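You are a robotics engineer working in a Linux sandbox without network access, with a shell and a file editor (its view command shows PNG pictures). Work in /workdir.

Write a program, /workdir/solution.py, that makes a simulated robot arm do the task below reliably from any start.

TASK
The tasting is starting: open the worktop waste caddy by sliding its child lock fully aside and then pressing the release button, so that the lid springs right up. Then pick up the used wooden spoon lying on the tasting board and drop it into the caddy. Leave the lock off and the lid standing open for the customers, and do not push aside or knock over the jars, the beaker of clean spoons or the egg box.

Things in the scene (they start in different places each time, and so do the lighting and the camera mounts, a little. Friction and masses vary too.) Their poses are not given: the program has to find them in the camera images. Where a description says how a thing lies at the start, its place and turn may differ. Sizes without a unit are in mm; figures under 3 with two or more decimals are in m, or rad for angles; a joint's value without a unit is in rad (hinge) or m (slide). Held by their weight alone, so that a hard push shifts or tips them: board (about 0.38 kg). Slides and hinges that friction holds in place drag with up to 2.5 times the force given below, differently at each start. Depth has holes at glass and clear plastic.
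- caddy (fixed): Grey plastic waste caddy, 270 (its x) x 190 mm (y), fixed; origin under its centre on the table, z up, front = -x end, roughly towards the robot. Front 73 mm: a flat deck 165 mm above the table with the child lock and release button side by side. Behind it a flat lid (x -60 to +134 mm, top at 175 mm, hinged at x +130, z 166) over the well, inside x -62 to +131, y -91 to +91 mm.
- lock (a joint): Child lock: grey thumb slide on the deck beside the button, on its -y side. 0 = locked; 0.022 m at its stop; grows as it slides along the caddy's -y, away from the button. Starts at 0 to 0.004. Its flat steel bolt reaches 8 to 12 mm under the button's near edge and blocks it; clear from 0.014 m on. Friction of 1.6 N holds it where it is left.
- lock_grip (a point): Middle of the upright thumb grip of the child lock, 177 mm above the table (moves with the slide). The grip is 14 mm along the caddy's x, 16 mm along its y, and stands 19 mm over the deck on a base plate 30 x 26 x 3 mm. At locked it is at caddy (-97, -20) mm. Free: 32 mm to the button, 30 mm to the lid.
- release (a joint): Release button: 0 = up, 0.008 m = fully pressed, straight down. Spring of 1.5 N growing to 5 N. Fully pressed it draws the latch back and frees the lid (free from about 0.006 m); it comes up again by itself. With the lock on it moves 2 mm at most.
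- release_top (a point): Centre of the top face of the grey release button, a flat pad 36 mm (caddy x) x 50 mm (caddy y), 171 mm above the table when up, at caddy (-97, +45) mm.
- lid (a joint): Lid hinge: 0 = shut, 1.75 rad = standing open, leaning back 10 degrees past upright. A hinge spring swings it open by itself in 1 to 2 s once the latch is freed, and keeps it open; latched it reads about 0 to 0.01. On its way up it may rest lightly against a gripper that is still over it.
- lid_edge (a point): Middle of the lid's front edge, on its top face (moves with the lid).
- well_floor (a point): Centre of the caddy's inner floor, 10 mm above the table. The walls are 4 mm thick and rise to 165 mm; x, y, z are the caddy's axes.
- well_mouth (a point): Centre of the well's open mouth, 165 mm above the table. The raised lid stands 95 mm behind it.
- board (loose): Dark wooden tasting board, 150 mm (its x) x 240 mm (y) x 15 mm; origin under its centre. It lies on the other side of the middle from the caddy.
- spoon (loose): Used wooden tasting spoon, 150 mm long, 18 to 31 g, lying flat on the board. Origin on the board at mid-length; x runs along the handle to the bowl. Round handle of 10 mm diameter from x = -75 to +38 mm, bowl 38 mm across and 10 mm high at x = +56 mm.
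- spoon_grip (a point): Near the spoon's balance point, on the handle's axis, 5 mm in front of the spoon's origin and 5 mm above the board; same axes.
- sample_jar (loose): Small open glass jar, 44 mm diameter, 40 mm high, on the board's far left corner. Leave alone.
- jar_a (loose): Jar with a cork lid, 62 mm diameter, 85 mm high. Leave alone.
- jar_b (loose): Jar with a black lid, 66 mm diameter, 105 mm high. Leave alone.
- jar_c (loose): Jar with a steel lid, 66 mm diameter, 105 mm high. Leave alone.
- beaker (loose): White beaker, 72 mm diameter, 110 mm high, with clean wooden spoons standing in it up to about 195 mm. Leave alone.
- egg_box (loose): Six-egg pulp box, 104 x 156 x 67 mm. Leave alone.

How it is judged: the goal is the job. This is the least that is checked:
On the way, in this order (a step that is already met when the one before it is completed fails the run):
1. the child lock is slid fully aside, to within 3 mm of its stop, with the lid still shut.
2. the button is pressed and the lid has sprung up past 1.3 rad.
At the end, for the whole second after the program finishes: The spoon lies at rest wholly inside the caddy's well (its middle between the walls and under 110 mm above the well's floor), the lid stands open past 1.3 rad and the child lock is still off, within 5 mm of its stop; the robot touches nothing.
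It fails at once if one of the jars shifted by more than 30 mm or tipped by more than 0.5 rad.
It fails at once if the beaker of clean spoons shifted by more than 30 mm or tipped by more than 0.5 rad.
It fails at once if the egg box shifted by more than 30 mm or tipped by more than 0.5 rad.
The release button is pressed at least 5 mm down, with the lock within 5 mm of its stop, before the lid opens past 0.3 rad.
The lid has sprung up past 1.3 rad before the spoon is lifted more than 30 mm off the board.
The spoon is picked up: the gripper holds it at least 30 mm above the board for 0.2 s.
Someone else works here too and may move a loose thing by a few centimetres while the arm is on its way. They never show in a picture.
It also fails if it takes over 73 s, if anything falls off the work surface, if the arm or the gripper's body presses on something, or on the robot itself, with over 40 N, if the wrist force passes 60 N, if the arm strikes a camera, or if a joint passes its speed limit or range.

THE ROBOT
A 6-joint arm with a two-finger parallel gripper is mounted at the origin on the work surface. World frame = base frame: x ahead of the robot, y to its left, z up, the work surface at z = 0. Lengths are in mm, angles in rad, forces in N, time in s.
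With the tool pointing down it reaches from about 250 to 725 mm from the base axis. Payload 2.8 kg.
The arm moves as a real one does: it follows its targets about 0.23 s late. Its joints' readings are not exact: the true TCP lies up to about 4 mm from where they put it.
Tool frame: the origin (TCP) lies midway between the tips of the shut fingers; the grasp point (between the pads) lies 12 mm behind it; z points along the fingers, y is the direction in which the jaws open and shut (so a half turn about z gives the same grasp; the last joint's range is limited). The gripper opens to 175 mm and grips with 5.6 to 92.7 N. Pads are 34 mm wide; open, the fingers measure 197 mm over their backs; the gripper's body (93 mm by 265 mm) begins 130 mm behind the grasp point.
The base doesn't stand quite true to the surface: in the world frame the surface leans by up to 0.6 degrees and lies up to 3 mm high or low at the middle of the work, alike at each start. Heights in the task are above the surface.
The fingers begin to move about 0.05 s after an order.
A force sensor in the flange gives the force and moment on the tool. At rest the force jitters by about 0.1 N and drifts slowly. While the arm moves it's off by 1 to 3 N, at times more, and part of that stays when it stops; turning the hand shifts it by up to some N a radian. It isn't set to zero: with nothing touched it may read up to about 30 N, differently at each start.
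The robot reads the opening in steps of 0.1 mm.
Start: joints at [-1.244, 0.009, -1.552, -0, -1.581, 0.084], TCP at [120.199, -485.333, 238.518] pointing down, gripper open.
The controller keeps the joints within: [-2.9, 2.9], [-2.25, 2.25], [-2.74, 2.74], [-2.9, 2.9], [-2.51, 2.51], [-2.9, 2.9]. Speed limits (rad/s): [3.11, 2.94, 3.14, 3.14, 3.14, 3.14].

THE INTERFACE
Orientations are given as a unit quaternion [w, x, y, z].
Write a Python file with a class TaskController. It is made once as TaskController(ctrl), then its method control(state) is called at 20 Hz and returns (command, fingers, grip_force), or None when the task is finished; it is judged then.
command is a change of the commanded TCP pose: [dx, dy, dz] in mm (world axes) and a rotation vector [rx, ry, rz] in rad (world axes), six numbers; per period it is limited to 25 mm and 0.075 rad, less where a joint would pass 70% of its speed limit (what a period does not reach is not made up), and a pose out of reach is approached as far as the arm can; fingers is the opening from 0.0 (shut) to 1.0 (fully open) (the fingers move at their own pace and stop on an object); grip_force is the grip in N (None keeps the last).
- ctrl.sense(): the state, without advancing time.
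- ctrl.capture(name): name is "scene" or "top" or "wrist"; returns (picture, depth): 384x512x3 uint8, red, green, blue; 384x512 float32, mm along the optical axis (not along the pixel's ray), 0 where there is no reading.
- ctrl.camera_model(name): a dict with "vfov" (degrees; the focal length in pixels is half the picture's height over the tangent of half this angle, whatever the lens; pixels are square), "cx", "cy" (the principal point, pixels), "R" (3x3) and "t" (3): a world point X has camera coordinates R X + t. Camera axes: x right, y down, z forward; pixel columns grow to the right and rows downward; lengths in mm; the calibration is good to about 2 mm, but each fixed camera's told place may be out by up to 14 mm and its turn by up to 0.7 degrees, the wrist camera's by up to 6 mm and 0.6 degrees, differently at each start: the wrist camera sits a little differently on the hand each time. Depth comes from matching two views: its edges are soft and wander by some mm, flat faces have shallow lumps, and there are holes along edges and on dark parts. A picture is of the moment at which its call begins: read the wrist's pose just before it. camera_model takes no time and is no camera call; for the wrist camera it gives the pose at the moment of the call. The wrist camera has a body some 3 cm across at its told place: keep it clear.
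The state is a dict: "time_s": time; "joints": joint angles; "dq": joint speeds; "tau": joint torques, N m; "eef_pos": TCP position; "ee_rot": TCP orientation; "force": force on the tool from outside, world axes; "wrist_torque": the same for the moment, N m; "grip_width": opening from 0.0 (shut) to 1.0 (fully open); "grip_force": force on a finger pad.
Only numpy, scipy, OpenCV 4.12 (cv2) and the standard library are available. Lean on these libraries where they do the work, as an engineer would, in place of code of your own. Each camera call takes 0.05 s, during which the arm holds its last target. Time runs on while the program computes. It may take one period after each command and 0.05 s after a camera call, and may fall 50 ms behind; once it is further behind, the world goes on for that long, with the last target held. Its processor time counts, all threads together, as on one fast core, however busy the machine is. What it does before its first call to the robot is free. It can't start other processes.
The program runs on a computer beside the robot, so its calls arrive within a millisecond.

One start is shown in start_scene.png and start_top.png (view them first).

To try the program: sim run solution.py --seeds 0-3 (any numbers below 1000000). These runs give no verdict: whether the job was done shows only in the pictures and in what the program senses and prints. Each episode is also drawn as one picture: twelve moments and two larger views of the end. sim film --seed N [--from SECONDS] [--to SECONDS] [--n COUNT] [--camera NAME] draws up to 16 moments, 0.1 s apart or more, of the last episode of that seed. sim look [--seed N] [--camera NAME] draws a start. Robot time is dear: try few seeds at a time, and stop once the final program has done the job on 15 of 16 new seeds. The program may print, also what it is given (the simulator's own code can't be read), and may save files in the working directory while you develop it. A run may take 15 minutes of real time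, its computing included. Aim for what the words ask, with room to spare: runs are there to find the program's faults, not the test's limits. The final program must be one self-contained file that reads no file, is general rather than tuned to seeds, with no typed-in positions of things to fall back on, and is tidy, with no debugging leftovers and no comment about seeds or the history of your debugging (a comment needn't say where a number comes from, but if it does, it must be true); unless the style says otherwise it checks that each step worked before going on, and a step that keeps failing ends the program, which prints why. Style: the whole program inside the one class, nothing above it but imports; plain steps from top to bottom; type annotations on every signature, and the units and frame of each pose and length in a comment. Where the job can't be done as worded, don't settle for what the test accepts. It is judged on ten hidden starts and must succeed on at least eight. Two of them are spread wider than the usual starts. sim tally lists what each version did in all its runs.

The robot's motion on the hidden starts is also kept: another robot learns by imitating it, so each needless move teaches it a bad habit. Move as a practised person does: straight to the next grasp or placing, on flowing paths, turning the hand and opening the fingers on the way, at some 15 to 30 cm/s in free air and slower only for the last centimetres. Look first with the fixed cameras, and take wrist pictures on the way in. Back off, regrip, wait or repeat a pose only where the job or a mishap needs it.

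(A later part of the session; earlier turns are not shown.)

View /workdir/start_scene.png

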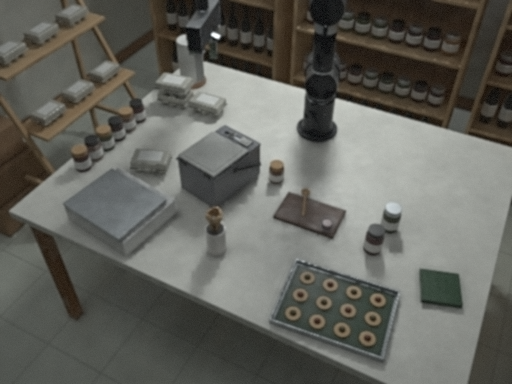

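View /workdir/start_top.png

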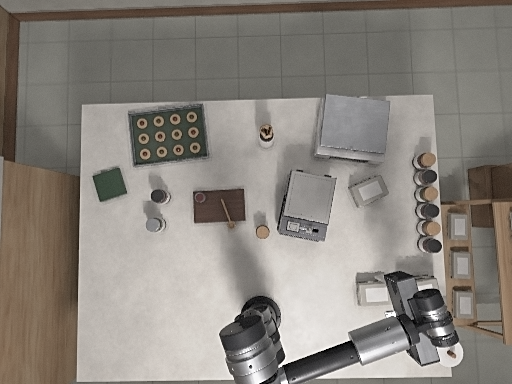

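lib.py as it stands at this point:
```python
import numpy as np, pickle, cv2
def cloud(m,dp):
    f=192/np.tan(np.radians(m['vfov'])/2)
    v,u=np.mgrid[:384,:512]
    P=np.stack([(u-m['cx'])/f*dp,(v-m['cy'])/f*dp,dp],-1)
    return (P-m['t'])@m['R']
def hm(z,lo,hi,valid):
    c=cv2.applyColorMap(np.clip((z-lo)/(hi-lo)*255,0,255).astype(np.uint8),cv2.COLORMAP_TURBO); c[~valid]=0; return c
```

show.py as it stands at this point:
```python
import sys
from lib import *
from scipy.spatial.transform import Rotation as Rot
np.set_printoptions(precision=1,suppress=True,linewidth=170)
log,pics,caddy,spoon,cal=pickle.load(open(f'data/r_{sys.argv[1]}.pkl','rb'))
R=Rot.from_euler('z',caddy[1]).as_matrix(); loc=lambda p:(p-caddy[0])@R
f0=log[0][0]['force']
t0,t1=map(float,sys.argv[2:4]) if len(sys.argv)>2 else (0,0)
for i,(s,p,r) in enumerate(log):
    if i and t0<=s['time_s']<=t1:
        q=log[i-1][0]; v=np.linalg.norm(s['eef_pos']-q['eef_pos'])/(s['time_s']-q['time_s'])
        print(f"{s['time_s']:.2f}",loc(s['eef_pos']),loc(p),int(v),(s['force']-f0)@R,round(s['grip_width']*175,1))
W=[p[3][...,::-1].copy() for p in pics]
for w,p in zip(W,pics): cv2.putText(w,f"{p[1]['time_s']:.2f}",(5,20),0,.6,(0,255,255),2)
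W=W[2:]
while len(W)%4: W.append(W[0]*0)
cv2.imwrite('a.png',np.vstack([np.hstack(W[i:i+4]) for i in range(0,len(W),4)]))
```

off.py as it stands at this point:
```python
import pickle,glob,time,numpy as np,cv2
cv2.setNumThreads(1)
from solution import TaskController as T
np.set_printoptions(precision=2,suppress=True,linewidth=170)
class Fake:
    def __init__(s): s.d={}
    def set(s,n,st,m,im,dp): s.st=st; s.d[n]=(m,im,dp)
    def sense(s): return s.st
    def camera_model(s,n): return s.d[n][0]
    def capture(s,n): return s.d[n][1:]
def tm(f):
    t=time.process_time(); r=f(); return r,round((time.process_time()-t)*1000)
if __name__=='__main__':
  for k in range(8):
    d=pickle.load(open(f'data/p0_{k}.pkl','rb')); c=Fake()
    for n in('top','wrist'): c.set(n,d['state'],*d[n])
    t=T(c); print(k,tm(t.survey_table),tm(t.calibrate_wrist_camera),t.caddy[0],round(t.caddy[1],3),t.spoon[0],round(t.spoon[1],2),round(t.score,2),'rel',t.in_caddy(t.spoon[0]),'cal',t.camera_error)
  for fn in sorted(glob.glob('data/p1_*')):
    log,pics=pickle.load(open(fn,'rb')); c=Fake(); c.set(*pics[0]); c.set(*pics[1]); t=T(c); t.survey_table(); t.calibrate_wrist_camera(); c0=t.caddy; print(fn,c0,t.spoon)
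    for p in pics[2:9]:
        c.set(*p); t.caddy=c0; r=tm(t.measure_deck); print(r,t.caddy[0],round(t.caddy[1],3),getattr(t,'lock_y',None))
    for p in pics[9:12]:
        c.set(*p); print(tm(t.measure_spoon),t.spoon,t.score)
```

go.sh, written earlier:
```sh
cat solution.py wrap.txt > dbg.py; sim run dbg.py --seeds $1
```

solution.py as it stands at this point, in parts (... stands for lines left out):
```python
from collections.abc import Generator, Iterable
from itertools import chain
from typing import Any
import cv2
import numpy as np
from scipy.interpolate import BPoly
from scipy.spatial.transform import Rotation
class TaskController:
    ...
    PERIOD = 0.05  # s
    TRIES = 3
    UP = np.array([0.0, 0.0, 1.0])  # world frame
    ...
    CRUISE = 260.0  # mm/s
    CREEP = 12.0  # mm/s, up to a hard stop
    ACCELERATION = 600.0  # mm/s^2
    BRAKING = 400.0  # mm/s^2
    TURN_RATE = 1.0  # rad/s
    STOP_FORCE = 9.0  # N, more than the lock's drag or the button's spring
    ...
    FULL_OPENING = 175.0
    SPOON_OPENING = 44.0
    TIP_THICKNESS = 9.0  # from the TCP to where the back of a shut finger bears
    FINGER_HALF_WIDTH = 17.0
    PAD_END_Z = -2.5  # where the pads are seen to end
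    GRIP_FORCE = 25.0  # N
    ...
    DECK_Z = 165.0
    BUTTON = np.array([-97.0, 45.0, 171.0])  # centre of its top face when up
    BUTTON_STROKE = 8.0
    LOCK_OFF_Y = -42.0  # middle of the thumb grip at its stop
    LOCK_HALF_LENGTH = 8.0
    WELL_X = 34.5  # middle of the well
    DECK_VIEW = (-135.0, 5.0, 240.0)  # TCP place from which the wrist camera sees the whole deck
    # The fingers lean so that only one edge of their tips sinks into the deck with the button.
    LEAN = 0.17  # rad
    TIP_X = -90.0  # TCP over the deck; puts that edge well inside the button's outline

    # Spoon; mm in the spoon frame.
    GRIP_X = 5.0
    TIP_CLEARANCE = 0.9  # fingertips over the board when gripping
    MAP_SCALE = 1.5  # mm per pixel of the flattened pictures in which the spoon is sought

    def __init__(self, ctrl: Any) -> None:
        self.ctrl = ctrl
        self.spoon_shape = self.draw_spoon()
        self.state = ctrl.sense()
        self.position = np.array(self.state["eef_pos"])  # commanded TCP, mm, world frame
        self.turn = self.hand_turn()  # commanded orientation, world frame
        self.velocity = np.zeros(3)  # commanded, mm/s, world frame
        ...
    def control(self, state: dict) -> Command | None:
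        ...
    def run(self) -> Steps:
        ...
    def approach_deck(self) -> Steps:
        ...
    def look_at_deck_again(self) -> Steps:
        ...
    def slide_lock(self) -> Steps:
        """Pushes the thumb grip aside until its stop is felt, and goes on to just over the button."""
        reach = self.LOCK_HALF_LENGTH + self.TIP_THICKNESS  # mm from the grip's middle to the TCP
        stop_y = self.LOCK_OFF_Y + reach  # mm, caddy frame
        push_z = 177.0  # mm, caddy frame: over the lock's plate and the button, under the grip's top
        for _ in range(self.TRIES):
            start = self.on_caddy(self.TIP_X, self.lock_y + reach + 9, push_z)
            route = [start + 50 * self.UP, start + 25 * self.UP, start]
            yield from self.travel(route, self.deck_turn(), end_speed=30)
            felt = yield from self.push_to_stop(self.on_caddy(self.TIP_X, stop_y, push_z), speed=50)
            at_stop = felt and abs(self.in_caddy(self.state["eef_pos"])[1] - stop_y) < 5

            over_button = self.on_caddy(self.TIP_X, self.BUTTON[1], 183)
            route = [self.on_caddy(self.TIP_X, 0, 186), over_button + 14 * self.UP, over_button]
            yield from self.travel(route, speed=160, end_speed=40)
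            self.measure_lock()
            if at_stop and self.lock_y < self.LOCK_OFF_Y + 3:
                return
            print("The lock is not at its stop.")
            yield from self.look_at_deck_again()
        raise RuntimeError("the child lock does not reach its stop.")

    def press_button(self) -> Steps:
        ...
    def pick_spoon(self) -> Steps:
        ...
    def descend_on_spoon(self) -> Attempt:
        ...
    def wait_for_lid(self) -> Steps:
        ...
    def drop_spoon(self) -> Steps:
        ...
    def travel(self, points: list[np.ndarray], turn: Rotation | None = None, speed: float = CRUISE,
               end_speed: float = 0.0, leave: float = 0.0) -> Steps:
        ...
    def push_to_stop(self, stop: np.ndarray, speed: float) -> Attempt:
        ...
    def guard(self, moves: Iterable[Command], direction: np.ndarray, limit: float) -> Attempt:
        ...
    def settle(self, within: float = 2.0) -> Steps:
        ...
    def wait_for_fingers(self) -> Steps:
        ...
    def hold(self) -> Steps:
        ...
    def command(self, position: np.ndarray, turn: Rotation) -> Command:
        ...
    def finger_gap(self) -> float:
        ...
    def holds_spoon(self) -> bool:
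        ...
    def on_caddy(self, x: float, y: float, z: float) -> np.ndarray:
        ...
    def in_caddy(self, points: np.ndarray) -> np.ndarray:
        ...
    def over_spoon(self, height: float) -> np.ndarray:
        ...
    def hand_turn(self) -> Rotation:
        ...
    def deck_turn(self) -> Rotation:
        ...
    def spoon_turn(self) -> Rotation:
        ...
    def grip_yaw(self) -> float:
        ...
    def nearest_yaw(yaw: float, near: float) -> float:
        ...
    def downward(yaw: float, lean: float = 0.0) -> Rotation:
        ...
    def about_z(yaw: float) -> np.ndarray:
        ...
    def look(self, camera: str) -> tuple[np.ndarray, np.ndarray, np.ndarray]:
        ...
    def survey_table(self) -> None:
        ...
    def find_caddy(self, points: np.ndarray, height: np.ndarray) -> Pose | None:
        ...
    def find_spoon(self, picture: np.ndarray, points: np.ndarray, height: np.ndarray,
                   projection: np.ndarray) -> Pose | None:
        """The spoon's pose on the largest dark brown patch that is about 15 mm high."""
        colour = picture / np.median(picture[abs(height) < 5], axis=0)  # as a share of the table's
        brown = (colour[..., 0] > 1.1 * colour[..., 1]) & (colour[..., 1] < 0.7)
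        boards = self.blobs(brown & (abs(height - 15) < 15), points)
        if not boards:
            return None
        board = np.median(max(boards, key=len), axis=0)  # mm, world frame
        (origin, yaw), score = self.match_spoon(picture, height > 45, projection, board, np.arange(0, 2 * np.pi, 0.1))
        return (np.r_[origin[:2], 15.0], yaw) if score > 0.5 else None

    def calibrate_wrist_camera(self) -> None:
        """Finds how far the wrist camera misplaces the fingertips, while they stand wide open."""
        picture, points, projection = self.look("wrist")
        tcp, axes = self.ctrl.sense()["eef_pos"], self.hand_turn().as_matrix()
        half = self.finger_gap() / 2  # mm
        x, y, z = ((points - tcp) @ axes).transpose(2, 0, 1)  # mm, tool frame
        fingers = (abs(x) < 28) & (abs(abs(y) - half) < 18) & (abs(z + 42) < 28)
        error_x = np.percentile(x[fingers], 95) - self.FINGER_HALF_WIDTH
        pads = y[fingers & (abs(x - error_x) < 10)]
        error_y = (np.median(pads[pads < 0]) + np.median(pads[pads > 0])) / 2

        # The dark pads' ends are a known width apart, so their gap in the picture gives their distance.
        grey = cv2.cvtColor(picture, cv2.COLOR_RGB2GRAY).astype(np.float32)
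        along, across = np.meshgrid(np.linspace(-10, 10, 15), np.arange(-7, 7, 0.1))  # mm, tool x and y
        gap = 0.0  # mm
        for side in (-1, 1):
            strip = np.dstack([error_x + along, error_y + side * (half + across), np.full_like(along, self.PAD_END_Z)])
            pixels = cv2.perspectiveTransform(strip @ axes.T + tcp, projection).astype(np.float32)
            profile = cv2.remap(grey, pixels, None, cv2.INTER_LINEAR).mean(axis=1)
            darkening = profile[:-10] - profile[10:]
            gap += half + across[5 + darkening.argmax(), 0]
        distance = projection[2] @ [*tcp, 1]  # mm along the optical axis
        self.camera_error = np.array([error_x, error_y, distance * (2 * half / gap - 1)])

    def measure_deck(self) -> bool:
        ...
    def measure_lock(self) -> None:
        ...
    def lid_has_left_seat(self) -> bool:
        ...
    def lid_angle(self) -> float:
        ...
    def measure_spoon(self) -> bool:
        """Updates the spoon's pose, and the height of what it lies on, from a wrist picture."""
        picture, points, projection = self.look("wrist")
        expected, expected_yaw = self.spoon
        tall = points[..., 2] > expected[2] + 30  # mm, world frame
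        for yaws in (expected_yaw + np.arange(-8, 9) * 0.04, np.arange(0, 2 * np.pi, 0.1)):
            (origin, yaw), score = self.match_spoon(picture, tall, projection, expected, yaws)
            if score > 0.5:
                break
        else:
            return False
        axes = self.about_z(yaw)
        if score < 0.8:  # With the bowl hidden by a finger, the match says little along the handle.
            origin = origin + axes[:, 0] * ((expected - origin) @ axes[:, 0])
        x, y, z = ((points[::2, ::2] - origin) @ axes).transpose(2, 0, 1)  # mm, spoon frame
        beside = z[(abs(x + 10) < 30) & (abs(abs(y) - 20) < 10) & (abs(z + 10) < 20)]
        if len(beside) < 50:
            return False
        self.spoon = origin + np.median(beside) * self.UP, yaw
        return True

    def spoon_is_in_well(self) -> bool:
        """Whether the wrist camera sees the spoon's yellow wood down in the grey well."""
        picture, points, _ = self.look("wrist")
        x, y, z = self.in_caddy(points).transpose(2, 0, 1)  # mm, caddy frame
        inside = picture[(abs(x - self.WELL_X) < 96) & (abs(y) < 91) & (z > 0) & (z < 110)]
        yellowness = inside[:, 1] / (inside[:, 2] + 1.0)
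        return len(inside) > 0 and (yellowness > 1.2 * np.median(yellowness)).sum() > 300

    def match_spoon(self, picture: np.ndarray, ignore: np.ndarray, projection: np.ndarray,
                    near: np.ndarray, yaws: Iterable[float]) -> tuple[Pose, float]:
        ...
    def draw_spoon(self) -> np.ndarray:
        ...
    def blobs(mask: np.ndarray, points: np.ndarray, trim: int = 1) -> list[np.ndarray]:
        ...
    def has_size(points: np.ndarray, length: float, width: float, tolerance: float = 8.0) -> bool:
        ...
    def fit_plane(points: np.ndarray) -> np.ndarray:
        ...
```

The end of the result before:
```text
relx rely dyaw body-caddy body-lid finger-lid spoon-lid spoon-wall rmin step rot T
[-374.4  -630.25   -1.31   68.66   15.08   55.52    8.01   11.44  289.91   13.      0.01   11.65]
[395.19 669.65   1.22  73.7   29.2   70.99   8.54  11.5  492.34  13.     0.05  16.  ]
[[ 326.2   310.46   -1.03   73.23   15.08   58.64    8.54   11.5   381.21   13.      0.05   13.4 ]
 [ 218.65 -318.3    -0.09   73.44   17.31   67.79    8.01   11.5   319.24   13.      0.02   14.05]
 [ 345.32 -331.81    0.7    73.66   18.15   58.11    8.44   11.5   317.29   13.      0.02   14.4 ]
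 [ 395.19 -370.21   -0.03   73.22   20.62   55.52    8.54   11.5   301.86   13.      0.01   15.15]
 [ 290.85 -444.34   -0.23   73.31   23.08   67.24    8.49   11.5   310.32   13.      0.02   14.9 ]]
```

```bash
cd /workdir; sh go.sh 6-11
```

```text
seed 6: ran (17.25 s)
  peaks (forces smoothed over 0.04 s; joint_speed as a share of its limit): {'wrist_N': 20.79, 'joint_speed': 0.33}
  printed:
     0.10 top [439.7 244.7   0. ] -0.09 [ 486.1 -186.2   15. ] 2.7 rel [  83.6 -425.2] cal [ 1.6  1.3 -4.8]
     3.20 deck True [441.6 253.5   3.6] -0.085 lock -22.9 from [-126.3  -99.3  240.2]
     5.00 stop True err [ 1.1 -0.3  1.1]
     5.75 lock -42.1
     6.70 stop True err [ 0.5 -0.2 -0.5]
     9.15 spoon True [ 483.9 -175.5   14.5] 2.7 0.97 from [-22.5  58.7 217.4]
     9.60 spoon True [ 482.5 -174.8   15.3] 2.7 0.97 from [  3.4   0.9 142.5]
     9.95 spoon True [ 482.5 -174.8   15.4] 2.7 0.96 from [ 2.7  0.1 77.5]
    10.20 spoon True [ 481.9 -176.2   15.5] 2.7 0.96 from [ 2.6  1.5 41.7]
    10.75 lid 1.78
    10.90 holds 9.4 25.0 [ 0.3 -0.4  2.1]
    11.35 holds 9.4 25.0 [-1.4  0.1 23. ]
    13.05 holds 9.4 25.0 [-15.3 294.7 221.8]
    Done: the lock is off, the lid is open and the spoon is in the caddy.
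    15.45 end
    15.50 well 1287 [-13.7  -0.8  18.4] 95.8
    15.95 well 1253 [-14.7  -0.8  18.5] 95.2
    tag 439_244
seed 7: ran (15.95 s)
  peaks (forces smoothed over 0.04 s; joint_speed as a share of its limit): {'wrist_N': 18.87, 'joint_speed': 0.19}
  printed:
     0.10 top [ 563.5 -193.4    0. ] -0.19 [573.1 281.4  15. ] 2.9 rel [-79.  468.3] cal [ 1.8 -2.1 -2. ]
     1.90 deck True [ 555.7 -185.6    0. ] -0.181 lock -21.2 from [-180.3  -83.2  247.2]
     3.80 stop True err [ 0.1 -0.1  0.3]
     4.55 lock -42.7
     5.50 stop True err [ 0.3 -0.7 -0.6]
     7.70 spoon True [564.2 284.9  20.1] 2.9 0.66 from [ -8.4 -51.8 205.9]
     8.10 spoon True [565.4 283.1  20.2] 2.94 0.98 from [  0.5   0.9 138.5]
     8.45 spoon True [566.9 282.8  20.1] 2.94 0.97 from [-0.7  1.8 75.9]
     8.70 spoon True [566.9 282.8  20.1] 2.94 0.96 from [-0.7  1.7 40.3]
     9.25 lid 1.79
     9.40 holds 9.3 25.0 [ 0.3 -0.2  2.1]
     9.85 holds 9.3 25.0 [-1.3 -1.1 22.3]
    11.70 holds 9.3 25.0 [  41.4 -343.   215.2]
    Done: the lock is off, the lid is open and the spoon is in the caddy.
    14.15 end
    14.20 well 1521 [-11.3  -0.5  19.4] 98.5
    14.65 well 1502 [-11.2  -0.5  19.4] 98.2
    tag 563_-193
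seed 8: ran (17.6 s)
  peaks (forces smoothed over 0.04 s; joint_speed as a share of its limit): {'wrist_N': 21.23, 'joint_speed': 0.28}
  printed:
     0.10 top [506.7 239.4   0. ] 0.22 [ 523.3 -267.2   15. ] 3.0 rel [ -93.7 -498.2] cal [ 0.7 -2.2 -1.9]
     3.10 deck True [503.8 245.9   2.5] 0.199 lock -25.1 from [-164.9  -90.4  241.5]
     4.90 stop True err [0.4 0.4 0.7]
     5.65 lock -42.5
     6.55 stop True err [ 0.4 -0.6  0.2]
     9.20 spoon True [ 523.5 -259.6   14.9] 3.0 0.86 from [-13.5  56.8 210.2]
     9.60 spoon True [ 520.5 -259.2   15.2] 3.0 0.97 from [  3.8   2.8 143.5]
     9.95 spoon True [ 520.5 -259.2   15.2] 3.0 0.97 from [ 4.1  1.9 78.3]
    10.20 spoon True [ 520.5 -259.2   15.3] 3.0 0.93 from [ 2.2  0.8 42.3]
    10.75 lid 1.72
    10.90 holds 9.4 25.0 [ 0.3 -0.4  2.2]
    11.35 holds 9.4 25.0 [-1.4  0.3 22.6]
    13.35 holds 9.4 25.0 [ 38.6 380.5 221.1]
    Done: the lock is off, the lid is open and the spoon is in the caddy.
    15.80 end
    15.85 well 1065 [-16.    2.5  19.7] 95.5
    16.30 well 1095 [-14.5   2.3  19.8] 97.1
    tag 506_239
seed 9: ran (15.75 s)
  peaks (forces smoothed over 0.04 s; joint_speed as a share of its limit): {'wrist_N': 18.88, 'joint_speed': 0.24}
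  printed:
     0.10 top [ 531.2 -258.6    0. ] 0.22 [502.9 200.5  15. ] 3.2 rel [ 71.3 454.4] cal [ 2.4  2.3 -2. ]
     1.85 deck True [ 518.2 -264.5   -0.1] 0.199 lock -24.1 from [-198.5  -30.   248. ]
     3.60 stop True err [-0.2  0.7  0.3]
     4.35 lock -41.8
     5.35 stop True err [-0.  -0.8 -1. ]
     7.60 spoon True [488.2 196.   17.9] 3.2 0.88 from [-11.9 -58.4 206.7]
     8.00 spoon True [486.9 194.3  17.9] 3.24 0.95 from [  3.6  -2.  141.3]
     8.35 spoon True [486.9 194.3  18.1] 3.24 0.94 from [ 2.8  0.1 77.1]
     8.60 spoon True [485.4 194.2  18.3] 3.24 0.88 from [ 3.1  0.4 41.4]
     9.15 lid 1.78
     9.30 holds 9.4 25.0 [ 0.3 -0.2  2.1]
     9.75 holds 9.4 25.0 [-1.4 -1.  22.9]
    11.55 holds 9.4 25.0 [  42.4 -325.8  215.8]
    Done: the lock is off, the lid is open and the spoon is in the caddy.
    13.95 end
    14.00 well 535 [-18.9  -1.9  16.5] 74.9
    14.45 well 516 [-20.1  -1.8  15.9] 72.8
    tag 531_-258
seed 10: ran (17.75 s)
  peaks (forces smoothed over 0.04 s; joint_speed as a share of its limit): {'wrist_N': 18.13, 'joint_speed': 0.28}
  printed:
     0.10 top [589.9 198.7   0. ] -0.24 [ 529.7 -271.7   15. ] 3.5 rel [  55.5 -471. ] cal [-1.  -4.5  2.9]
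     3.25 deck True [586.  196.8   4.1] -0.238 lock -21.7 from [-140.1  -92.7  240.8]
     5.10 stop True err [0.6 0.3 1. ]
     5.85 lock -42.4
     6.85 stop True err [ 0.4 -0.4 -1.2]
     9.45 spoon True [ 525.8 -273.6   15. ] 3.46 0.62 from [ -8.   65.1 215.6]
     9.90 spoon True [ 529.1 -274.    15.7] 3.5 0.96 from [ -1.3   3.6 141. ]
    10.25 spoon True [ 529.7 -275.4   15.7] 3.5 0.96 from [ 0.5  2.9 77.1]
    10.50 spoon True [ 529.7 -275.4   15.8] 3.5 0.94 from [ 1.3  1.6 41. ]
    11.05 lid 1.79
    11.20 holds 9.3 25.0 [ 0.3 -0.4  2.2]
    11.65 holds 9.3 25.0 [-1.5  0.3 22.5]
    13.50 holds 9.3 25.0 [ 61.1 334.6 223.2]
    Done: the lock is off, the lid is open and the spoon is in the caddy.
    15.95 end
    16.00 well 1680 [ 4.3 -9.7 18. ] 107.3
    16.45 well 1658 [ 3.8 -9.6 17.9] 108.0
    tag 589_198
seed 11: ran (17.5 s, 0.05 s of it while the program computed)
  peaks (forces smoothed over 0.04 s; joint_speed as a share of its limit): {'wrist_N': 18.98, 'joint_speed': 0.3}
  printed:
     0.15 top [511.2 262.3   0. ] -0.31 [ 586.5 -157.1   15. ] 3.0 rel [ 198.3 -377.1] cal [-2.2  1.8  1.3]
     3.50 deck True [527.1 264.2   3.5] -0.316 lock -21.6 from [-130.5  -94.5  241. ]
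     5.20 stop True err [0.8 2.3 1. ]
     5.95 lock -40.5
     6.85 stop True err [ 0.6 -0.1  0.2]
     9.40 spoon True [ 602.  -158.1   17.2] 3.0 0.98 from [-28.1  52.8 210.8]
     9.80 spoon True [ 600.7 -156.4   17.1] 3.0 0.99 from [  1.4   1.3 145.2]
    10.15 spoon True [ 600.7 -156.4   17. ] 3.0 0.97 from [ 2.  -1.1 80.4]
    10.40 spoon True [ 600.9 -154.9   16.8] 3.0 0.95 from [ 1.1 -2.2 43.5]
    11.00 lid 1.79
    11.15 holds 9.3 25.1 [ 0.2 -0.7  2.1]
    11.60 holds 9.3 25.0 [-1.5  0.  22.4]
    13.30 holds 9.3 25.0 [-73.6 287.  221.5]
    Done: the lock is off, the lid is open and the spoon is in the caddy.
    15.70 end
    15.75 well 1668 [-1.4 -3.  20.1] 99.4
    16.20 well 1641 [-4.3 -2.8 20.2] 99.2
    tag 511_262
seed 6 drawn, picture: /workdir/pics/film_23_6.png
seed 7 drawn, picture: /workdir/pics/film_23_7.png
seed 8 drawn, picture: /workdir/pics/film_23_8.png
seed 9 drawn, picture: /workdir/pics/film_23_9.png
seed 10 drawn, picture: /workdir/pics/film_23_10.png
seed 11 drawn, picture: /workdir/pics/film_23_11.png
6 run
```

```bash
cd /workdir; cat > ends.py <<'E'
import sys
from lib import *
T=[]
for tag in sys.argv[1:]:
    log,pics,*_=pickle.load(open(f'data/r_{tag}.pkl','rb'))
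    a,b=pics[-3][3],pics[-1][3]
    T.append(np.vstack([a[20:320,110:410,::-1],b[20:320,110:410,::-1]]))
cv2.imwrite('a.png',np.hstack(T))
E
python3 ends.py 439_244 563_-193 506_239 531_-258 589_198 511_262; python3 show.py 511_262 3.4 7.5 >/tmp/o; cat /tmp/o; python3 ends.py 439_244 563_-193 506_239 531_-258 589_198 511_262
```

View /workdir/a.png

```text
3.40 [-128.1 -107.2  241.3] [-140.5  -39.6  238. ] 258 [1.3 1.5 0.1] 0.4
3.45 [-130.5  -94.5  241. ] [-136.7  -22.8  235.8] 258 [2.3 1.3 1.3] 0.4
3.55 [-135.6  -70.   240.1] [-128.   -13.9  232.4] 250 [0.4 2.4 2.1] 0.4
3.60 [-137.9  -59.7  239.5] [-118.7   -7.7  228.1] 211 [0.4 0.9 0.5] 0.4
3.65 [-138.7  -49.8  239. ] [-110.2   -3.3  222.8] 199 [-0.9  1.7  1.4] 0.4
3.70 [-137.3  -39.4  238.3] [-103.    -0.1  216.8] 210 [-1.8  2.2  1.7] 0.4
3.75 [-133.5  -29.6  236.5] [-97.5   2.  210.2] 212 [0.6 2.2 1. ] 0.4
3.80 [-128.6  -20.8  233.4] [-93.7   3.3 203.3] 210 [0.  2.5 0.3] 0.4
3.85 [-122.9  -13.6  229. ] [-91.6   3.9 196.8] 202 [1.5 3.4 1.3] 0.4
3.90 [-116.7   -8.2  223.8] [-90.6   4.2 191. ] 194 [ 1.6  3.1 -0.1] 0.4
3.95 [-110.9   -4.3  217.9] [-90.2   4.3 186. ] 183 [1.4 3.3 1.4] 0.4
4.00 [-105.9   -1.6  211.7] [-90.    4.4 182.1] 168 [2.4 2.5 1. ] 0.4
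4.05 [-101.7    0.5  205.9] [-90.    4.4 179.2] 149 [ 1.   2.1 -0.1] 0.4
4.10 [-97.9   2.6 201.2] [-90.    4.4 177.3] 128 [2.2 1.5 0.5] 0.4
4.15 [-95.1   3.7 196.4] [-90.    4.4 175.7] 112 [1.5 1.6 0.3] 0.4
4.20 [-93.4   4.1 191.7] [-90.    1.9 175.8] 100 [ 1.   2.  -0.5] 0.4
4.25 [-92.4   4.1 187.5] [-90.   -0.6 175.9] 87 [ 1.   2.4 -0.2] 0.4
4.30 [-91.8   4.  184.1] [-90.   -3.1 176. ] 70 [ 0.9  2.1 -1.1] 0.4
4.35 [-91.3   3.5 181.5] [-90.   -5.6 176.1] 53 [ 1.7  2.2 -0.1] 0.4
4.40 [-91.    2.3 179.3] [-90.   -8.1 176.3] 49 [1.5 2.5 0.7] 0.4
4.45 [-90.8   0.6 177.3] [-90.  -10.6 176.4] 52 [1.1 2.7 0.2] 0.4
4.50 [-90.6  -1.4 176.2] [-90.  -13.1 176.5] 46 [0.6 3.3 0.9] 0.4
4.55 [-90.3  -3.2 176. ] [-90.  -15.6 176.6] 36 [-0.7  4.8  0. ] 0.4
4.60 [-90.1  -5.3 176.3] [-90.  -18.1 176.7] 43 [-0.2  5.  -1.2] 0.4
4.65 [-90.   -7.7 176.5] [-90.  -20.6 176.8] 48 [ 0.4  4.4 -1.5] 0.4
4.70 [-89.8 -10.2 176.9] [-90.  -22.2 176.9] 49 [ 0.4  4.2 -1.8] 0.4
4.75 [-89.7 -12.7 177.1] [-90.  -23.  176.9] 50 [ 0.6  5.3 -1.5] 0.4
4.80 [-89.6 -15.2 177.3] [-90.  -23.7 176.9] 50 [ 0.5  4.7 -0.9] 0.4
4.85 [-89.4 -17.5 177.5] [-90.  -24.3 177. ] 45 [ 0.7  4.2 -1.1] 0.4
4.90 [-89.3 -19.4 177.7] [-90.  -24.9 177. ] 39 [ 0.1  4.2 -1.3] 0.4
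4.95 [-89.3 -20.9 177.9] [-90.  -25.5 177. ] 30 [ 0.4  3.8 -1.5] 0.4
5.00 [-89.2 -22.2 177.9] [-90.  -26.1 177. ] 24 [ 0.2  3.5 -0.9] 0.4
5.05 [-89.2 -22.6 178. ] [-90.  -26.7 177.1] 8 [-0.3  9.2 -2.6] 0.4
5.10 [-89.2 -22.6 178. ] [-90.  -27.3 177.1] 1 [-0.2 10.5 -3.5] 0.4
5.15 [-89.2 -22.6 178. ] [-89.2 -21.6 178. ] 0 [-0.1 13.1 -3.9] 0.4
5.20 [-89.2 -22.7 178. ] [-89.3 -20.2 178.5] 1 [ 0.3 14.8 -4.8] 0.4
5.25 [-89.2 -22.7 178.1] [-89.3 -17.4 179.4] 1 [ 1.1 14.7 -8.2] 0.4
5.30 [-89.2 -22.7 178.1] [-89.4 -13.1 180.8] 0 [ 0.7 14.6 -7.9] 0.4
5.35 [-89.  -22.5 178.2] [-89.5  -7.3 182.4] 5 [-0.3  6.3 -2.7] 0.4
5.40 [-88.8 -22.3 178.8] [-89.7  -0.1 184.3] 13 [1.5 1.1 0.6] 0.4
5.45 [-88.5 -21.  179.8] [-89.8   7.7 186.2] 32 [1.3 0.4 0.3] 0.4
5.50 [-88.  -17.9 181.1] [-89.8  15.6 187.7] 68 [ 1.5  0.5 -0. ] 0.4
5.55 [-87.9 -13.2 182.6] [-89.9  23.3 188.8] 97 [1.3 1.  0.4] 0.4
5.60 [-88.   -7.3 184.1] [-89.9  30.  189.3] 121 [1.  0.4 0.6] 0.4
5.65 [-88.1  -0.7 185.5] [-90.   35.8 189.1] 135 [ 1.1  1.4 -0.3] 0.4
5.70 [-88.3   6.3 186.8] [-90.   40.4 188.2] 141 [ 1.  -0.2  0.3] 0.4
5.75 [-88.4  13.3 187.9] [-90.   43.7 186.3] 142 [1.1 0.7 0.9] 0.4
5.80 [-88.5  20.1 188.6] [-90.   44.9 183.9] 137 [1.6 0.9 0.6] 0.4
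5.85 [-88.6  26.4 188.8] [-90.   45.  181.9] 125 [1.5 1.3 1.1] 0.4
5.90 [-88.7  31.8 188.3] [-90.   45.  179.1] 108 [1.7 2.3 1.4] 0.4
6.00 [-89.5  38.3 185.5] [-90.   45.  177.1] 70 [1.2 2.3 0.5] 0.4
6.05 [-90.1  39.5 184. ] [-90.   45.  175.1] 40 [1.3 2.1 0.6] 0.4
6.10 [-90.3  40.5 182.6] [-90.   45.  173.1] 34 [0.8 1.2 0.9] 0.4
6.15 [-90.1  41.8 181.6] [-90.   45.  171.1] 34 [1.2 1.8 1.1] 0.4
6.20 [-89.7  43.4 181. ] [-90.   45.  169.1] 34 [0.9 1.6 1.3] 0.4
6.25 [-89.3  44.5 180. ] [-90.   45.  168.2] 31 [1.5 1.8 1.2] 0.4
6.30 [-89.2  44.9 178.2] [-90.   45.  167.5] 35 [1.4 1.6 0.9] 0.4
6.35 [-89.3  44.9 176. ] [-90.   45.  166.9] 45 [1.2 1.  0.4] 0.4
6.40 [-89.5  44.8 173.8] [-90.   45.  166.3] 42 [1.5 2.  2.7] 0.4
6.45 [-89.5  44.8 172.1] [-90.   45.  165.7] 33 [0.8 1.7 3.8] 0.4
6.50 [-89.5  44.9 170.9] [-90.   45.  165.1] 25 [0.7 1.9 3.7] 0.4
6.55 [-89.5  44.9 169.8] [-90.   45.  164.5] 20 [0.9 2.  4.7] 0.4
6.60 [-89.5  44.9 169. ] [-90.   45.  163.9] 17 [1.  1.9 4.4] 0.4
6.65 [-89.5  44.9 168. ] [-90.   45.  163.3] 18 [1.2 1.8 5.5] 0.4
6.70 [-89.5  44.9 167.3] [-90.   45.  162.7] 15 [1.4 1.8 5.2] 0.4
6.75 [-89.5  44.9 166.6] [-90.   45.  162.1] 13 [1.2 1.9 6. ] 0.4
6.80 [-89.4  44.9 166.2] [-89.4  44.9 167.2] 8 [-1.1  1.  14.9] 0.4
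6.85 [-89.4  44.9 166.1] [-89.5  44.9 168.7] 1 [-2.   0.1 18.1] 0.4
6.90 [-89.4  44.9 166.1] [-89.5  44.9 171.7] 0 [-2.5 -0.6 19.6] 0.4
6.95 [-89.4  44.9 166.1] [-89.6  44.9 176.2] 0 [-2.7 -0.1 19.2] 0.4
7.00 [-89.4  45.  166.2] [-89.7  44.9 182.2] 1 [-2.2 -0.8 16. ] 0.4
7.05 [-89.4  44.9 166.6] [-89.8  45.  189.7] 9 [-0.4  2.   4.1] 0.4
7.10 [-89.4  44.8 168. ] [-90.   45.  197.7] 27 [-0.2  2.7  3.2] 0.4
7.15 [-89.4  44.7 170.7] [-90.1  45.  205.3] 53 [0.6 4.4 2. ] 0.4
7.20 [-89.4  44.2 174.8] [-90.2  43.7 217.8] 82 [ 1.5  2.6 -0.3] 0.4
7.30 [-89.3  43.7 187. ] [-89.6  38.1 226.4] 122 [1.1 0.8 0.3] 0.4
7.35 [-89.1  44.2 193.7] [-87.7  28.2 232.9] 134 [ 1.5  2.1 -1.1] 6.0
7.40 [-89.7  44.2 200.5] [-84.8  16.4 237.5] 136 [ 0.8  2.6 -0.8] 16.2
7.45 [-90.5  43.4 207.8] [-81.3   4.3 240.8] 148 [-0.1  3.8  0.1] 27.9
7.50 [-90.4  40.4 215.3] [-77.3  -7.8 243.3] 160 [-0.1  4.4  0.3] 38.1
```

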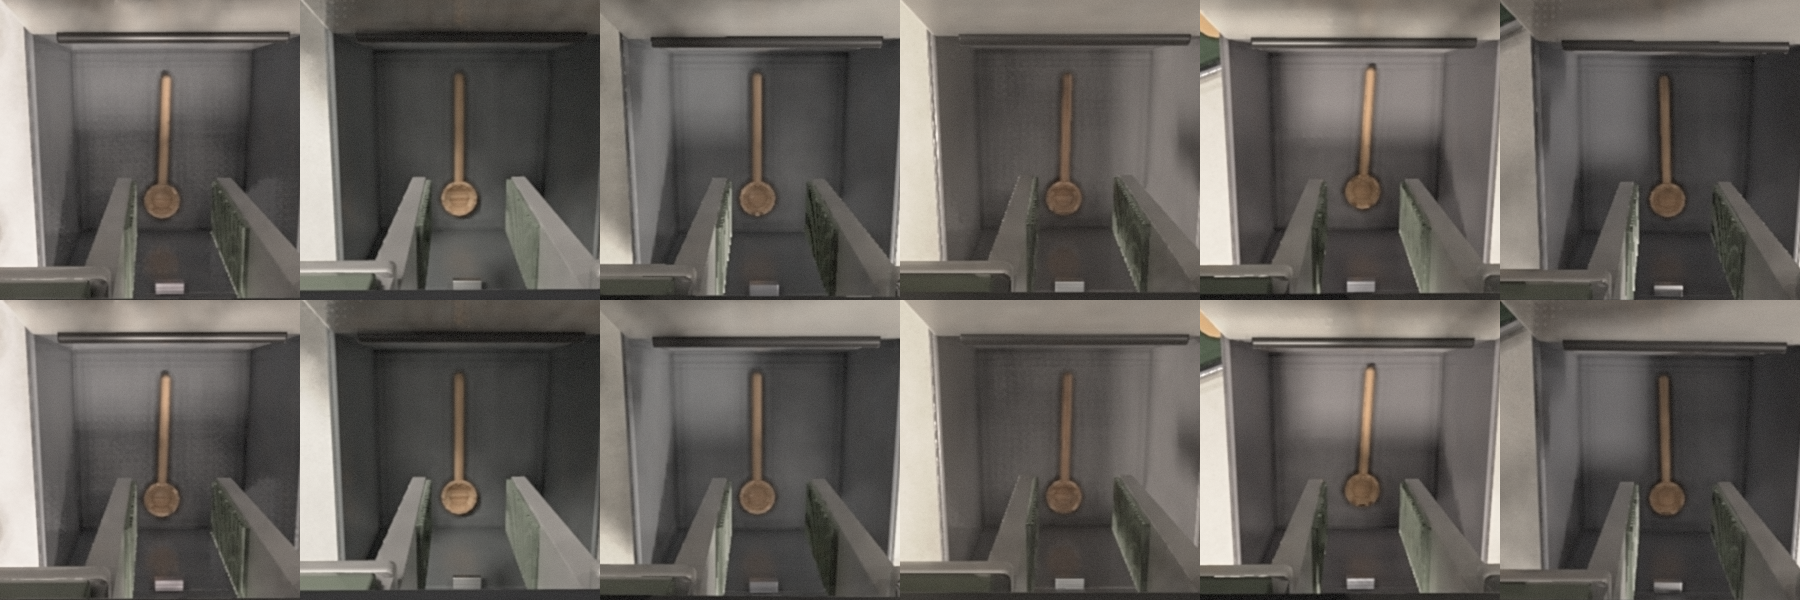

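```bash
cd /workdir; python3 - <<'E'
s=open('solution.py').read()
def rep(a,b):
    global s
    assert s.count(a)==1,a
    s=s.replace(a,b)
rep("self.LOCK_OFF_Y + 3:","self.LOCK_OFF_Y + 4:")
rep('''        yellowness = inside[:, 1] / (inside[:, 2] + 1.0)
        return len(inside) > 0 and (yellowness > 1.2 * np.median(yellowness)).sum() > 300''','''        warmth = inside[:, 0] / (inside[:, 2] + 1.0)
        return len(inside) > 0 and (warmth > 1.35 * np.median(warmth)).sum() > 300''')
rep("sees the spoon's yellow wood down","sees the spoon's warm-coloured wood down")
open('solution.py','w').write(s)
w=open('wrap.txt').read().replace("ye=pic[...,1]/","ye=pic[...,0]/").replace("ye>1.2*","ye>1.35*"); open('wrap.txt','w').write(w)
E
cat > fault.txt <<'E'

_Dbg=TaskController
class TaskController(_Dbg):
    n_deck=n_push=n_spoon=n_desc=0
    def measure_deck(self):
        self.n_deck+=1
        return False if self.n_deck==1 else super().measure_deck()
    def push_to_stop(self,stop,speed):
        self.n_push+=1
        if self.n_push==1:   # push only part of the way
            yield from self.travel([(stop+self.position)/2],speed=speed); yield from self.settle(); return False
        if self.n_push==3:   # shallow press
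            yield from self.travel([stop+6*self.UP],speed=speed); yield from self.settle(); return False
        return (yield from super().push_to_stop(stop,speed))
    def descend_on_spoon(self):
        self.n_desc+=1; self.n_spoon=0
        r=yield from super().descend_on_spoon(); self.say('descend',r); return r
    def measure_spoon(self):
        r=super().measure_spoon(); self.n_spoon+=1; ax=self.about_z(self.spoon[1])
        if self.n_desc==1: self.spoon=self.spoon[0]+ax@[0,27,0],self.spoon[1]      # a finger lands on the handle
        if self.n_desc==2 and self.n_spoon<4: self.spoon=self.spoon[0]+ax@[15,30,0],self.spoon[1]  # seems moved at the last look
        return r
E
cat solution.py wrap.txt fault.txt > dbg.py; sim run dbg.py --seeds 12
```

```text
seed 12: ran (26.05 s)
  peaks (forces smoothed over 0.04 s; joint_speed as a share of its limit): {'wrist_N': 49.94, 'joint_speed': 0.23}
  printed:
     0.10 top [ 568.7 -134.8    0. ] -0.23 [545.5 281.3  15. ] 2.6 rel [-118.2  399.6] cal [ 3.8 -1.2 -4.3]
     2.90 deck True [ 563.3 -143.3    0.4] -0.219 lock -22.9 from [-132.3   14.8  240.6]
     4.90 lock -27.7
    The lock is not at its stop.
     5.95 deck True [ 564.4 -142.8    0.5] -0.218 lock -29.1 from [-134.2    4.9  240.1]
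     7.75 stop True err [-0.4  0.4 -0.5]
     8.50 lock -41.6
    The lid has not sprung up.
    11.25 stop True err [ 0.2 -0.4 -0.8]
    13.20 spoon True [540.1 272.8  19.5] 2.64 0.57 from [ -5.2 -55.9 210.8]
    13.65 spoon True [536.4 271.3  19.3] 2.68 0.94 from [ -5.6 -14.8 130.2]
    13.95 spoon True [536.4 271.3  19.4] 2.68 0.83 from [ -9.5 -20.   80.8]
    14.20 spoon True [534.8 270.4  19.4] 2.72 0.65 from [ -9.5 -21.4  44.3]
    14.60 descend False
    The spoon is not in the fingers.
    15.70 spoon True [534.8 270.4  19.4] 2.72 0.66 from [-10.6 -24.6 123.4]
    16.10 spoon True [521.8 277.9  19.6] 2.72 0.6 from [ -3.  -32.8 121.6]
    16.45 spoon True [509.8 284.8  19.7] 2.68 0.62 from [ -6.8 -32.4  75.3]
    The spoon has been moved.
    17.10 spoon True [496.4 291.5  19.6] 2.68 0.75 from [ -8.7 -29.2  62.7]
    17.55 spoon True [538.  270.8  19.1] 2.68 0.89 from [-49.2   6.2  60.2]
    The spoon has been moved.
    18.35 spoon True [536.7 271.5  19.3] 2.68 0.97 from [-6.1  3.2 64. ]
    18.65 spoon True [536.7 271.5  19.4] 2.68 0.97 from [ 0.  -0.5 62.6]
    18.90 spoon True [536.7 271.5  19.4] 2.68 0.94 from [ 0.6 -0.4 40.9]
    19.40 descend True
    19.50 lid 1.65
    19.65 holds 9.4 25.0 [ 0.3 -0.5  2. ]
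    20.10 holds 9.4 25.0 [-1.2 -1.4 22.5]
    21.85 holds 9.4 25.0 [  82.6 -300.8  216.3]
    Done: the lock is off, the lid is open and the spoon is in the caddy.
    24.25 end
    24.30 well 1972 [ 8.6 22.6 18.2] 94.5
    24.75 well 1981 [ 7.7 22.7 17.9] 94.1
    tag 568_-134
seed 12 drawn, picture: /workdir/pics/film_24_12.png
1 run
```

```bash
cd /workdir; cat > margins.py <<'E'
from off import *
class M(T):
    @staticmethod
    def has_size(p,l,w,tolerance=8.0):
        r=T.has_size(p,l,w,tolerance); s=cv2.minAreaRect(p[:,:2].copy())[1]
        if r: out.append(f'{l}x{w}:{max(s)-l:+.0f},{min(s)-w:+.0f}')
        return r
    def find_spoon(s,pic,pts,h,pr):
        r=super().find_spoon(pic,pts,h,pr); c=pic/np.median(pic[abs(h)<5],axis=0)
        m=(np.linalg.norm(pts[...,:2]-r[0][:2],axis=-1)<70)&(c[...,1]<0.7)&(abs(h-15)<8)
        out.append(f'board R/G {np.median(c[m][:,0]/c[m][:,1]):.2f} G {np.median(c[m][:,1]):.2f}')
        L=(pts-r[0])@s.about_z(r[1]); t=(h>135)
        d=np.hypot(np.maximum(abs(L[...,0]-5)-47,0),np.maximum(abs(L[...,1])-133,0))[t&(h<260)]
        out.append(f'bodyclear {np.percentile(d,0.2):.0f}'); return r
    def match_spoon(s,*a):
        r=super().match_spoon(*a); out.append(f'score {r[1]:.2f}'); return r
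for fn in sorted(glob.glob('data/r_*')):
    log,pics,caddy,spoon,cal=pickle.load(open(fn,'rb')); out=[]; c=Fake(); c.set(*pics[0]); c.set(*pics[1]); t=M(c); t.survey_table(); t.calibrate_wrist_camera()
    c.set(*pics[2]); t.measure_deck(); c.set(*pics[3]); t.measure_lock()
    c.set(*pics[-1]); print(fn[7:-4],*out,t.spoon_is_in_well())
E
python3 margins.py
```

```text
439_244 270x190:-5,+4 score 0.84 board R/G 1.12 G 0.46 bodyclear 189 50x36:+1,-0 16x14:+1,-1 16x14:-0,-0 True
503_-156 270x190:+1,+2 score 0.86 board R/G 1.26 G 0.35 bodyclear 229 50x36:+0,-1 16x14:-1,-0 16x14:+1,+1 False
506_239 270x190:+2,+5 score 0.86 board R/G 1.26 G 0.38 bodyclear 239 50x36:+1,-0 16x14:-0,-0 16x14:+1,+1 True
511_262 270x190:+4,+6 score 0.83 board R/G 1.20 G 0.32 bodyclear 144 50x36:+2,-2 16x14:+1,-1 16x14:+1,+0 True
512_-240 270x190:-6,+7 score 0.86 board R/G 1.23 G 0.43 bodyclear 154 50x36:+1,-1 16x14:-0,-0 16x14:-0,-0 False
531_-258 270x190:-3,+8 score 0.83 board R/G 1.24 G 0.41 bodyclear 226 50x36:+0,-0 16x14:-0,+0 16x14:+1,-1 True
545_-144 270x190:+3,+9 score 0.86 board R/G 1.16 G 0.42 bodyclear 265 50x36:-0,-1 16x14:-2,-0 16x14:+0,+0 True
563_-193 270x190:+3,+8 score 0.85 board R/G 1.29 G 0.36 bodyclear 237 50x36:+1,+0 16x14:+1,-2 16x14:+1,-0 True
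568_-134 270x190:+1,+6 score 0.86 board R/G 1.18 G 0.43 bodyclear 172 50x36:-2,-0 16x14:+0,-0 16x14:+0,+0 True
568_270 270x190:+4,+6 score 0.87 board R/G 1.27 G 0.34 bodyclear 134 50x36:+1,+0 16x14:-0,+0 16x14:+0,-1 True
583_220 270x190:+4,+5 score 0.84 board R/G 1.19 G 0.43 bodyclear 276 50x36:+1,-1 16x14:-1,+0 16x14:+1,-0 False
587_114 270x190:+2,+5 score 0.84 board R/G 1.23 G 0.36 bodyclear 111 50x36:+2,-2 16x14:+0,-1 16x14:+1,+2 False
589_198 270x190:+2,+4 score 0.86 board R/G 1.16 G 0.42 bodyclear 242 50x36:+1,-1 16x14:+0,-2 16x14:+0,+0 True
```

```bash
cd /workdir; python3 - <<'E'
s=open('solution.py').read()
a=s.index('        """The spoon\'s pose on the largest dark'); b=s.index('    def calibrate_wrist_camera')
s=s[:a]+'''        """The spoon's pose on a dark, brownish patch about as high as the 15 mm board."""
        colour = cv2.blur(picture, (3, 3)) / np.median(picture[abs(height) < 5], axis=0)  # share of the table's
        brown = (colour[..., 0] > 1.04 * colour[..., 1]) & (colour[..., 1] < 0.72)
        for board in sorted(self.blobs(brown & (abs(height - 18) < 12), points), key=len, reverse=True)[:3]:
            centre = np.median(board, axis=0)  # mm, world frame
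            (origin, yaw), score = self.match_spoon(picture, height > 45, projection, centre, self.ALL_YAWS)
            if score > 0.68:
                return np.r_[origin[:2], 15.0], yaw
        return None

'''+s[b:]
s=s.replace("np.arange(-8, 9) * 0.04, np.arange(0, 2 * np.pi, 0.1)):","np.arange(-8, 9) * 0.04, self.ALL_YAWS):")
s=s.replace("in which the spoon is sought\n","in which the spoon is sought\n    ALL_YAWS = np.arange(0, 2 * np.pi, 0.1)  # rad, world frame\n")
open('solution.py','w').write(s)
E
cat > m2.py <<'E'
from off import *
rng=np.random.default_rng(0)
class M(T):
    def match_spoon(s,*a):
        r=super().match_spoon(*a); out.append(round(r[1],2)); s.a=a; return r
for fn in sorted(glob.glob('data/r_*')):
    log,pics,caddy,spoon,cal=pickle.load(open(fn,'rb')); n,st,m,im,dp=pics[0]; out=[]; P=[]
    g=im.mean(-1,keepdims=True)
    for v in (im, g+(im-g)*0.6, im*0.5+rng.normal(0,1.5,im.shape), im*0.8+35, im*np.array([1.15,1,0.85])):
        c=Fake(); c.set(n,st,m,np.clip(v,0,255).astype(np.uint8),dp); t=M(c)
        try: t.survey_table(); P.append(t.spoon[0])
        except RuntimeError as e: out.append('FAIL')
        if v is im: a=t.a
    fa=max(T.match_spoon(t,a[0],a[1],a[2],np.array([x,y,15.]),T.ALL_YAWS)[1] for x,y in[(850,420),(780,330),(780,520)])
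    print(fn[7:-4],out,np.ptp(P,axis=0).round(),'tray',round(fa,2))
E
python3 m2.py
```

```text
439_244 [0.84, 0.83, 0.55, 0.47, 0.46, 0.55, 0.47, 0.46, 0.55, 0.47, 0.46, 'FAIL', 0.84, 0.64, 0.46, 0.47, 0.64, 0.46, 0.47, 0.64, 0.46, 0.47, 'FAIL'] [0. 1. 0.] tray 0.53
503_-156 [0.86, 0.87, 0.65, 0.47, 0.52, 0.65, 0.47, 0.52, 0.65, 0.47, 0.52, 'FAIL', 0.85, 0.74] [2. 1. 0.] tray 0.52
506_239 [0.86, 0.85, 0.6, 0.48, 0.46, 0.6, 0.48, 0.46, 0.6, 0.48, 0.46, 'FAIL', 0.85, 0.73] [1. 0. 0.] tray 0.55
511_262 [0.83, 0.83, 0.63, 0.47, 0.47, 0.63, 0.47, 0.47, 0.63, 0.47, 0.47, 'FAIL', 0.83, 0.68, 0.49, 0.47, 0.68, 0.49, 0.47, 0.68, 0.49, 0.47, 'FAIL'] [1. 1. 0.] tray 0.53
512_-240 [0.86, 0.86, 0.71, 0.86, 0.86] [1. 2. 0.] tray 0.56
531_-258 [0.83, 0.84, 0.64, 0.51, 0.48, 0.64, 0.51, 0.48, 0.64, 0.51, 0.48, 'FAIL', 0.84, 0.68, 0.45, 0.68, 0.45, 0.68, 0.45, 'FAIL'] [0. 1. 0.] tray 0.51
545_-144 [0.86, 0.87, 0.77, 0.86, 0.74] [1. 1. 0.] tray 0.53
563_-193 [0.85, 0.85, 0.6, 0.6, 0.6, 'FAIL', 0.84, 0.81] [3. 1. 0.] tray 0.51
568_-134 [0.86, 0.85, 0.66, 0.47, 0.52, 0.66, 0.47, 0.52, 0.66, 0.47, 0.52, 'FAIL', 0.85, 0.78] [1. 1. 0.] tray 0.54
568_270 [0.87, 0.86, 0.65, 0.65, 0.65, 'FAIL', 0.86, 0.76] [2. 1. 0.] tray 0.53
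583_220 [0.84, 0.8, 0.66, 0.49, 0.66, 0.49, 0.66, 0.49, 'FAIL', 0.84, 0.73] [5. 3. 0.] tray 0.55
587_114 [0.84, 0.84, 0.58, 0.45, 0.58, 0.45, 0.58, 0.45, 'FAIL', 0.83, 0.84] [3. 2. 0.] tray 0.53
589_198 [0.86, 0.87, 0.65, 0.47, 0.47, 0.65, 0.47, 0.47, 0.65, 0.47, 0.47, 'FAIL', 0.86, 0.76] [2. 1. 0.] tray 0.52
```

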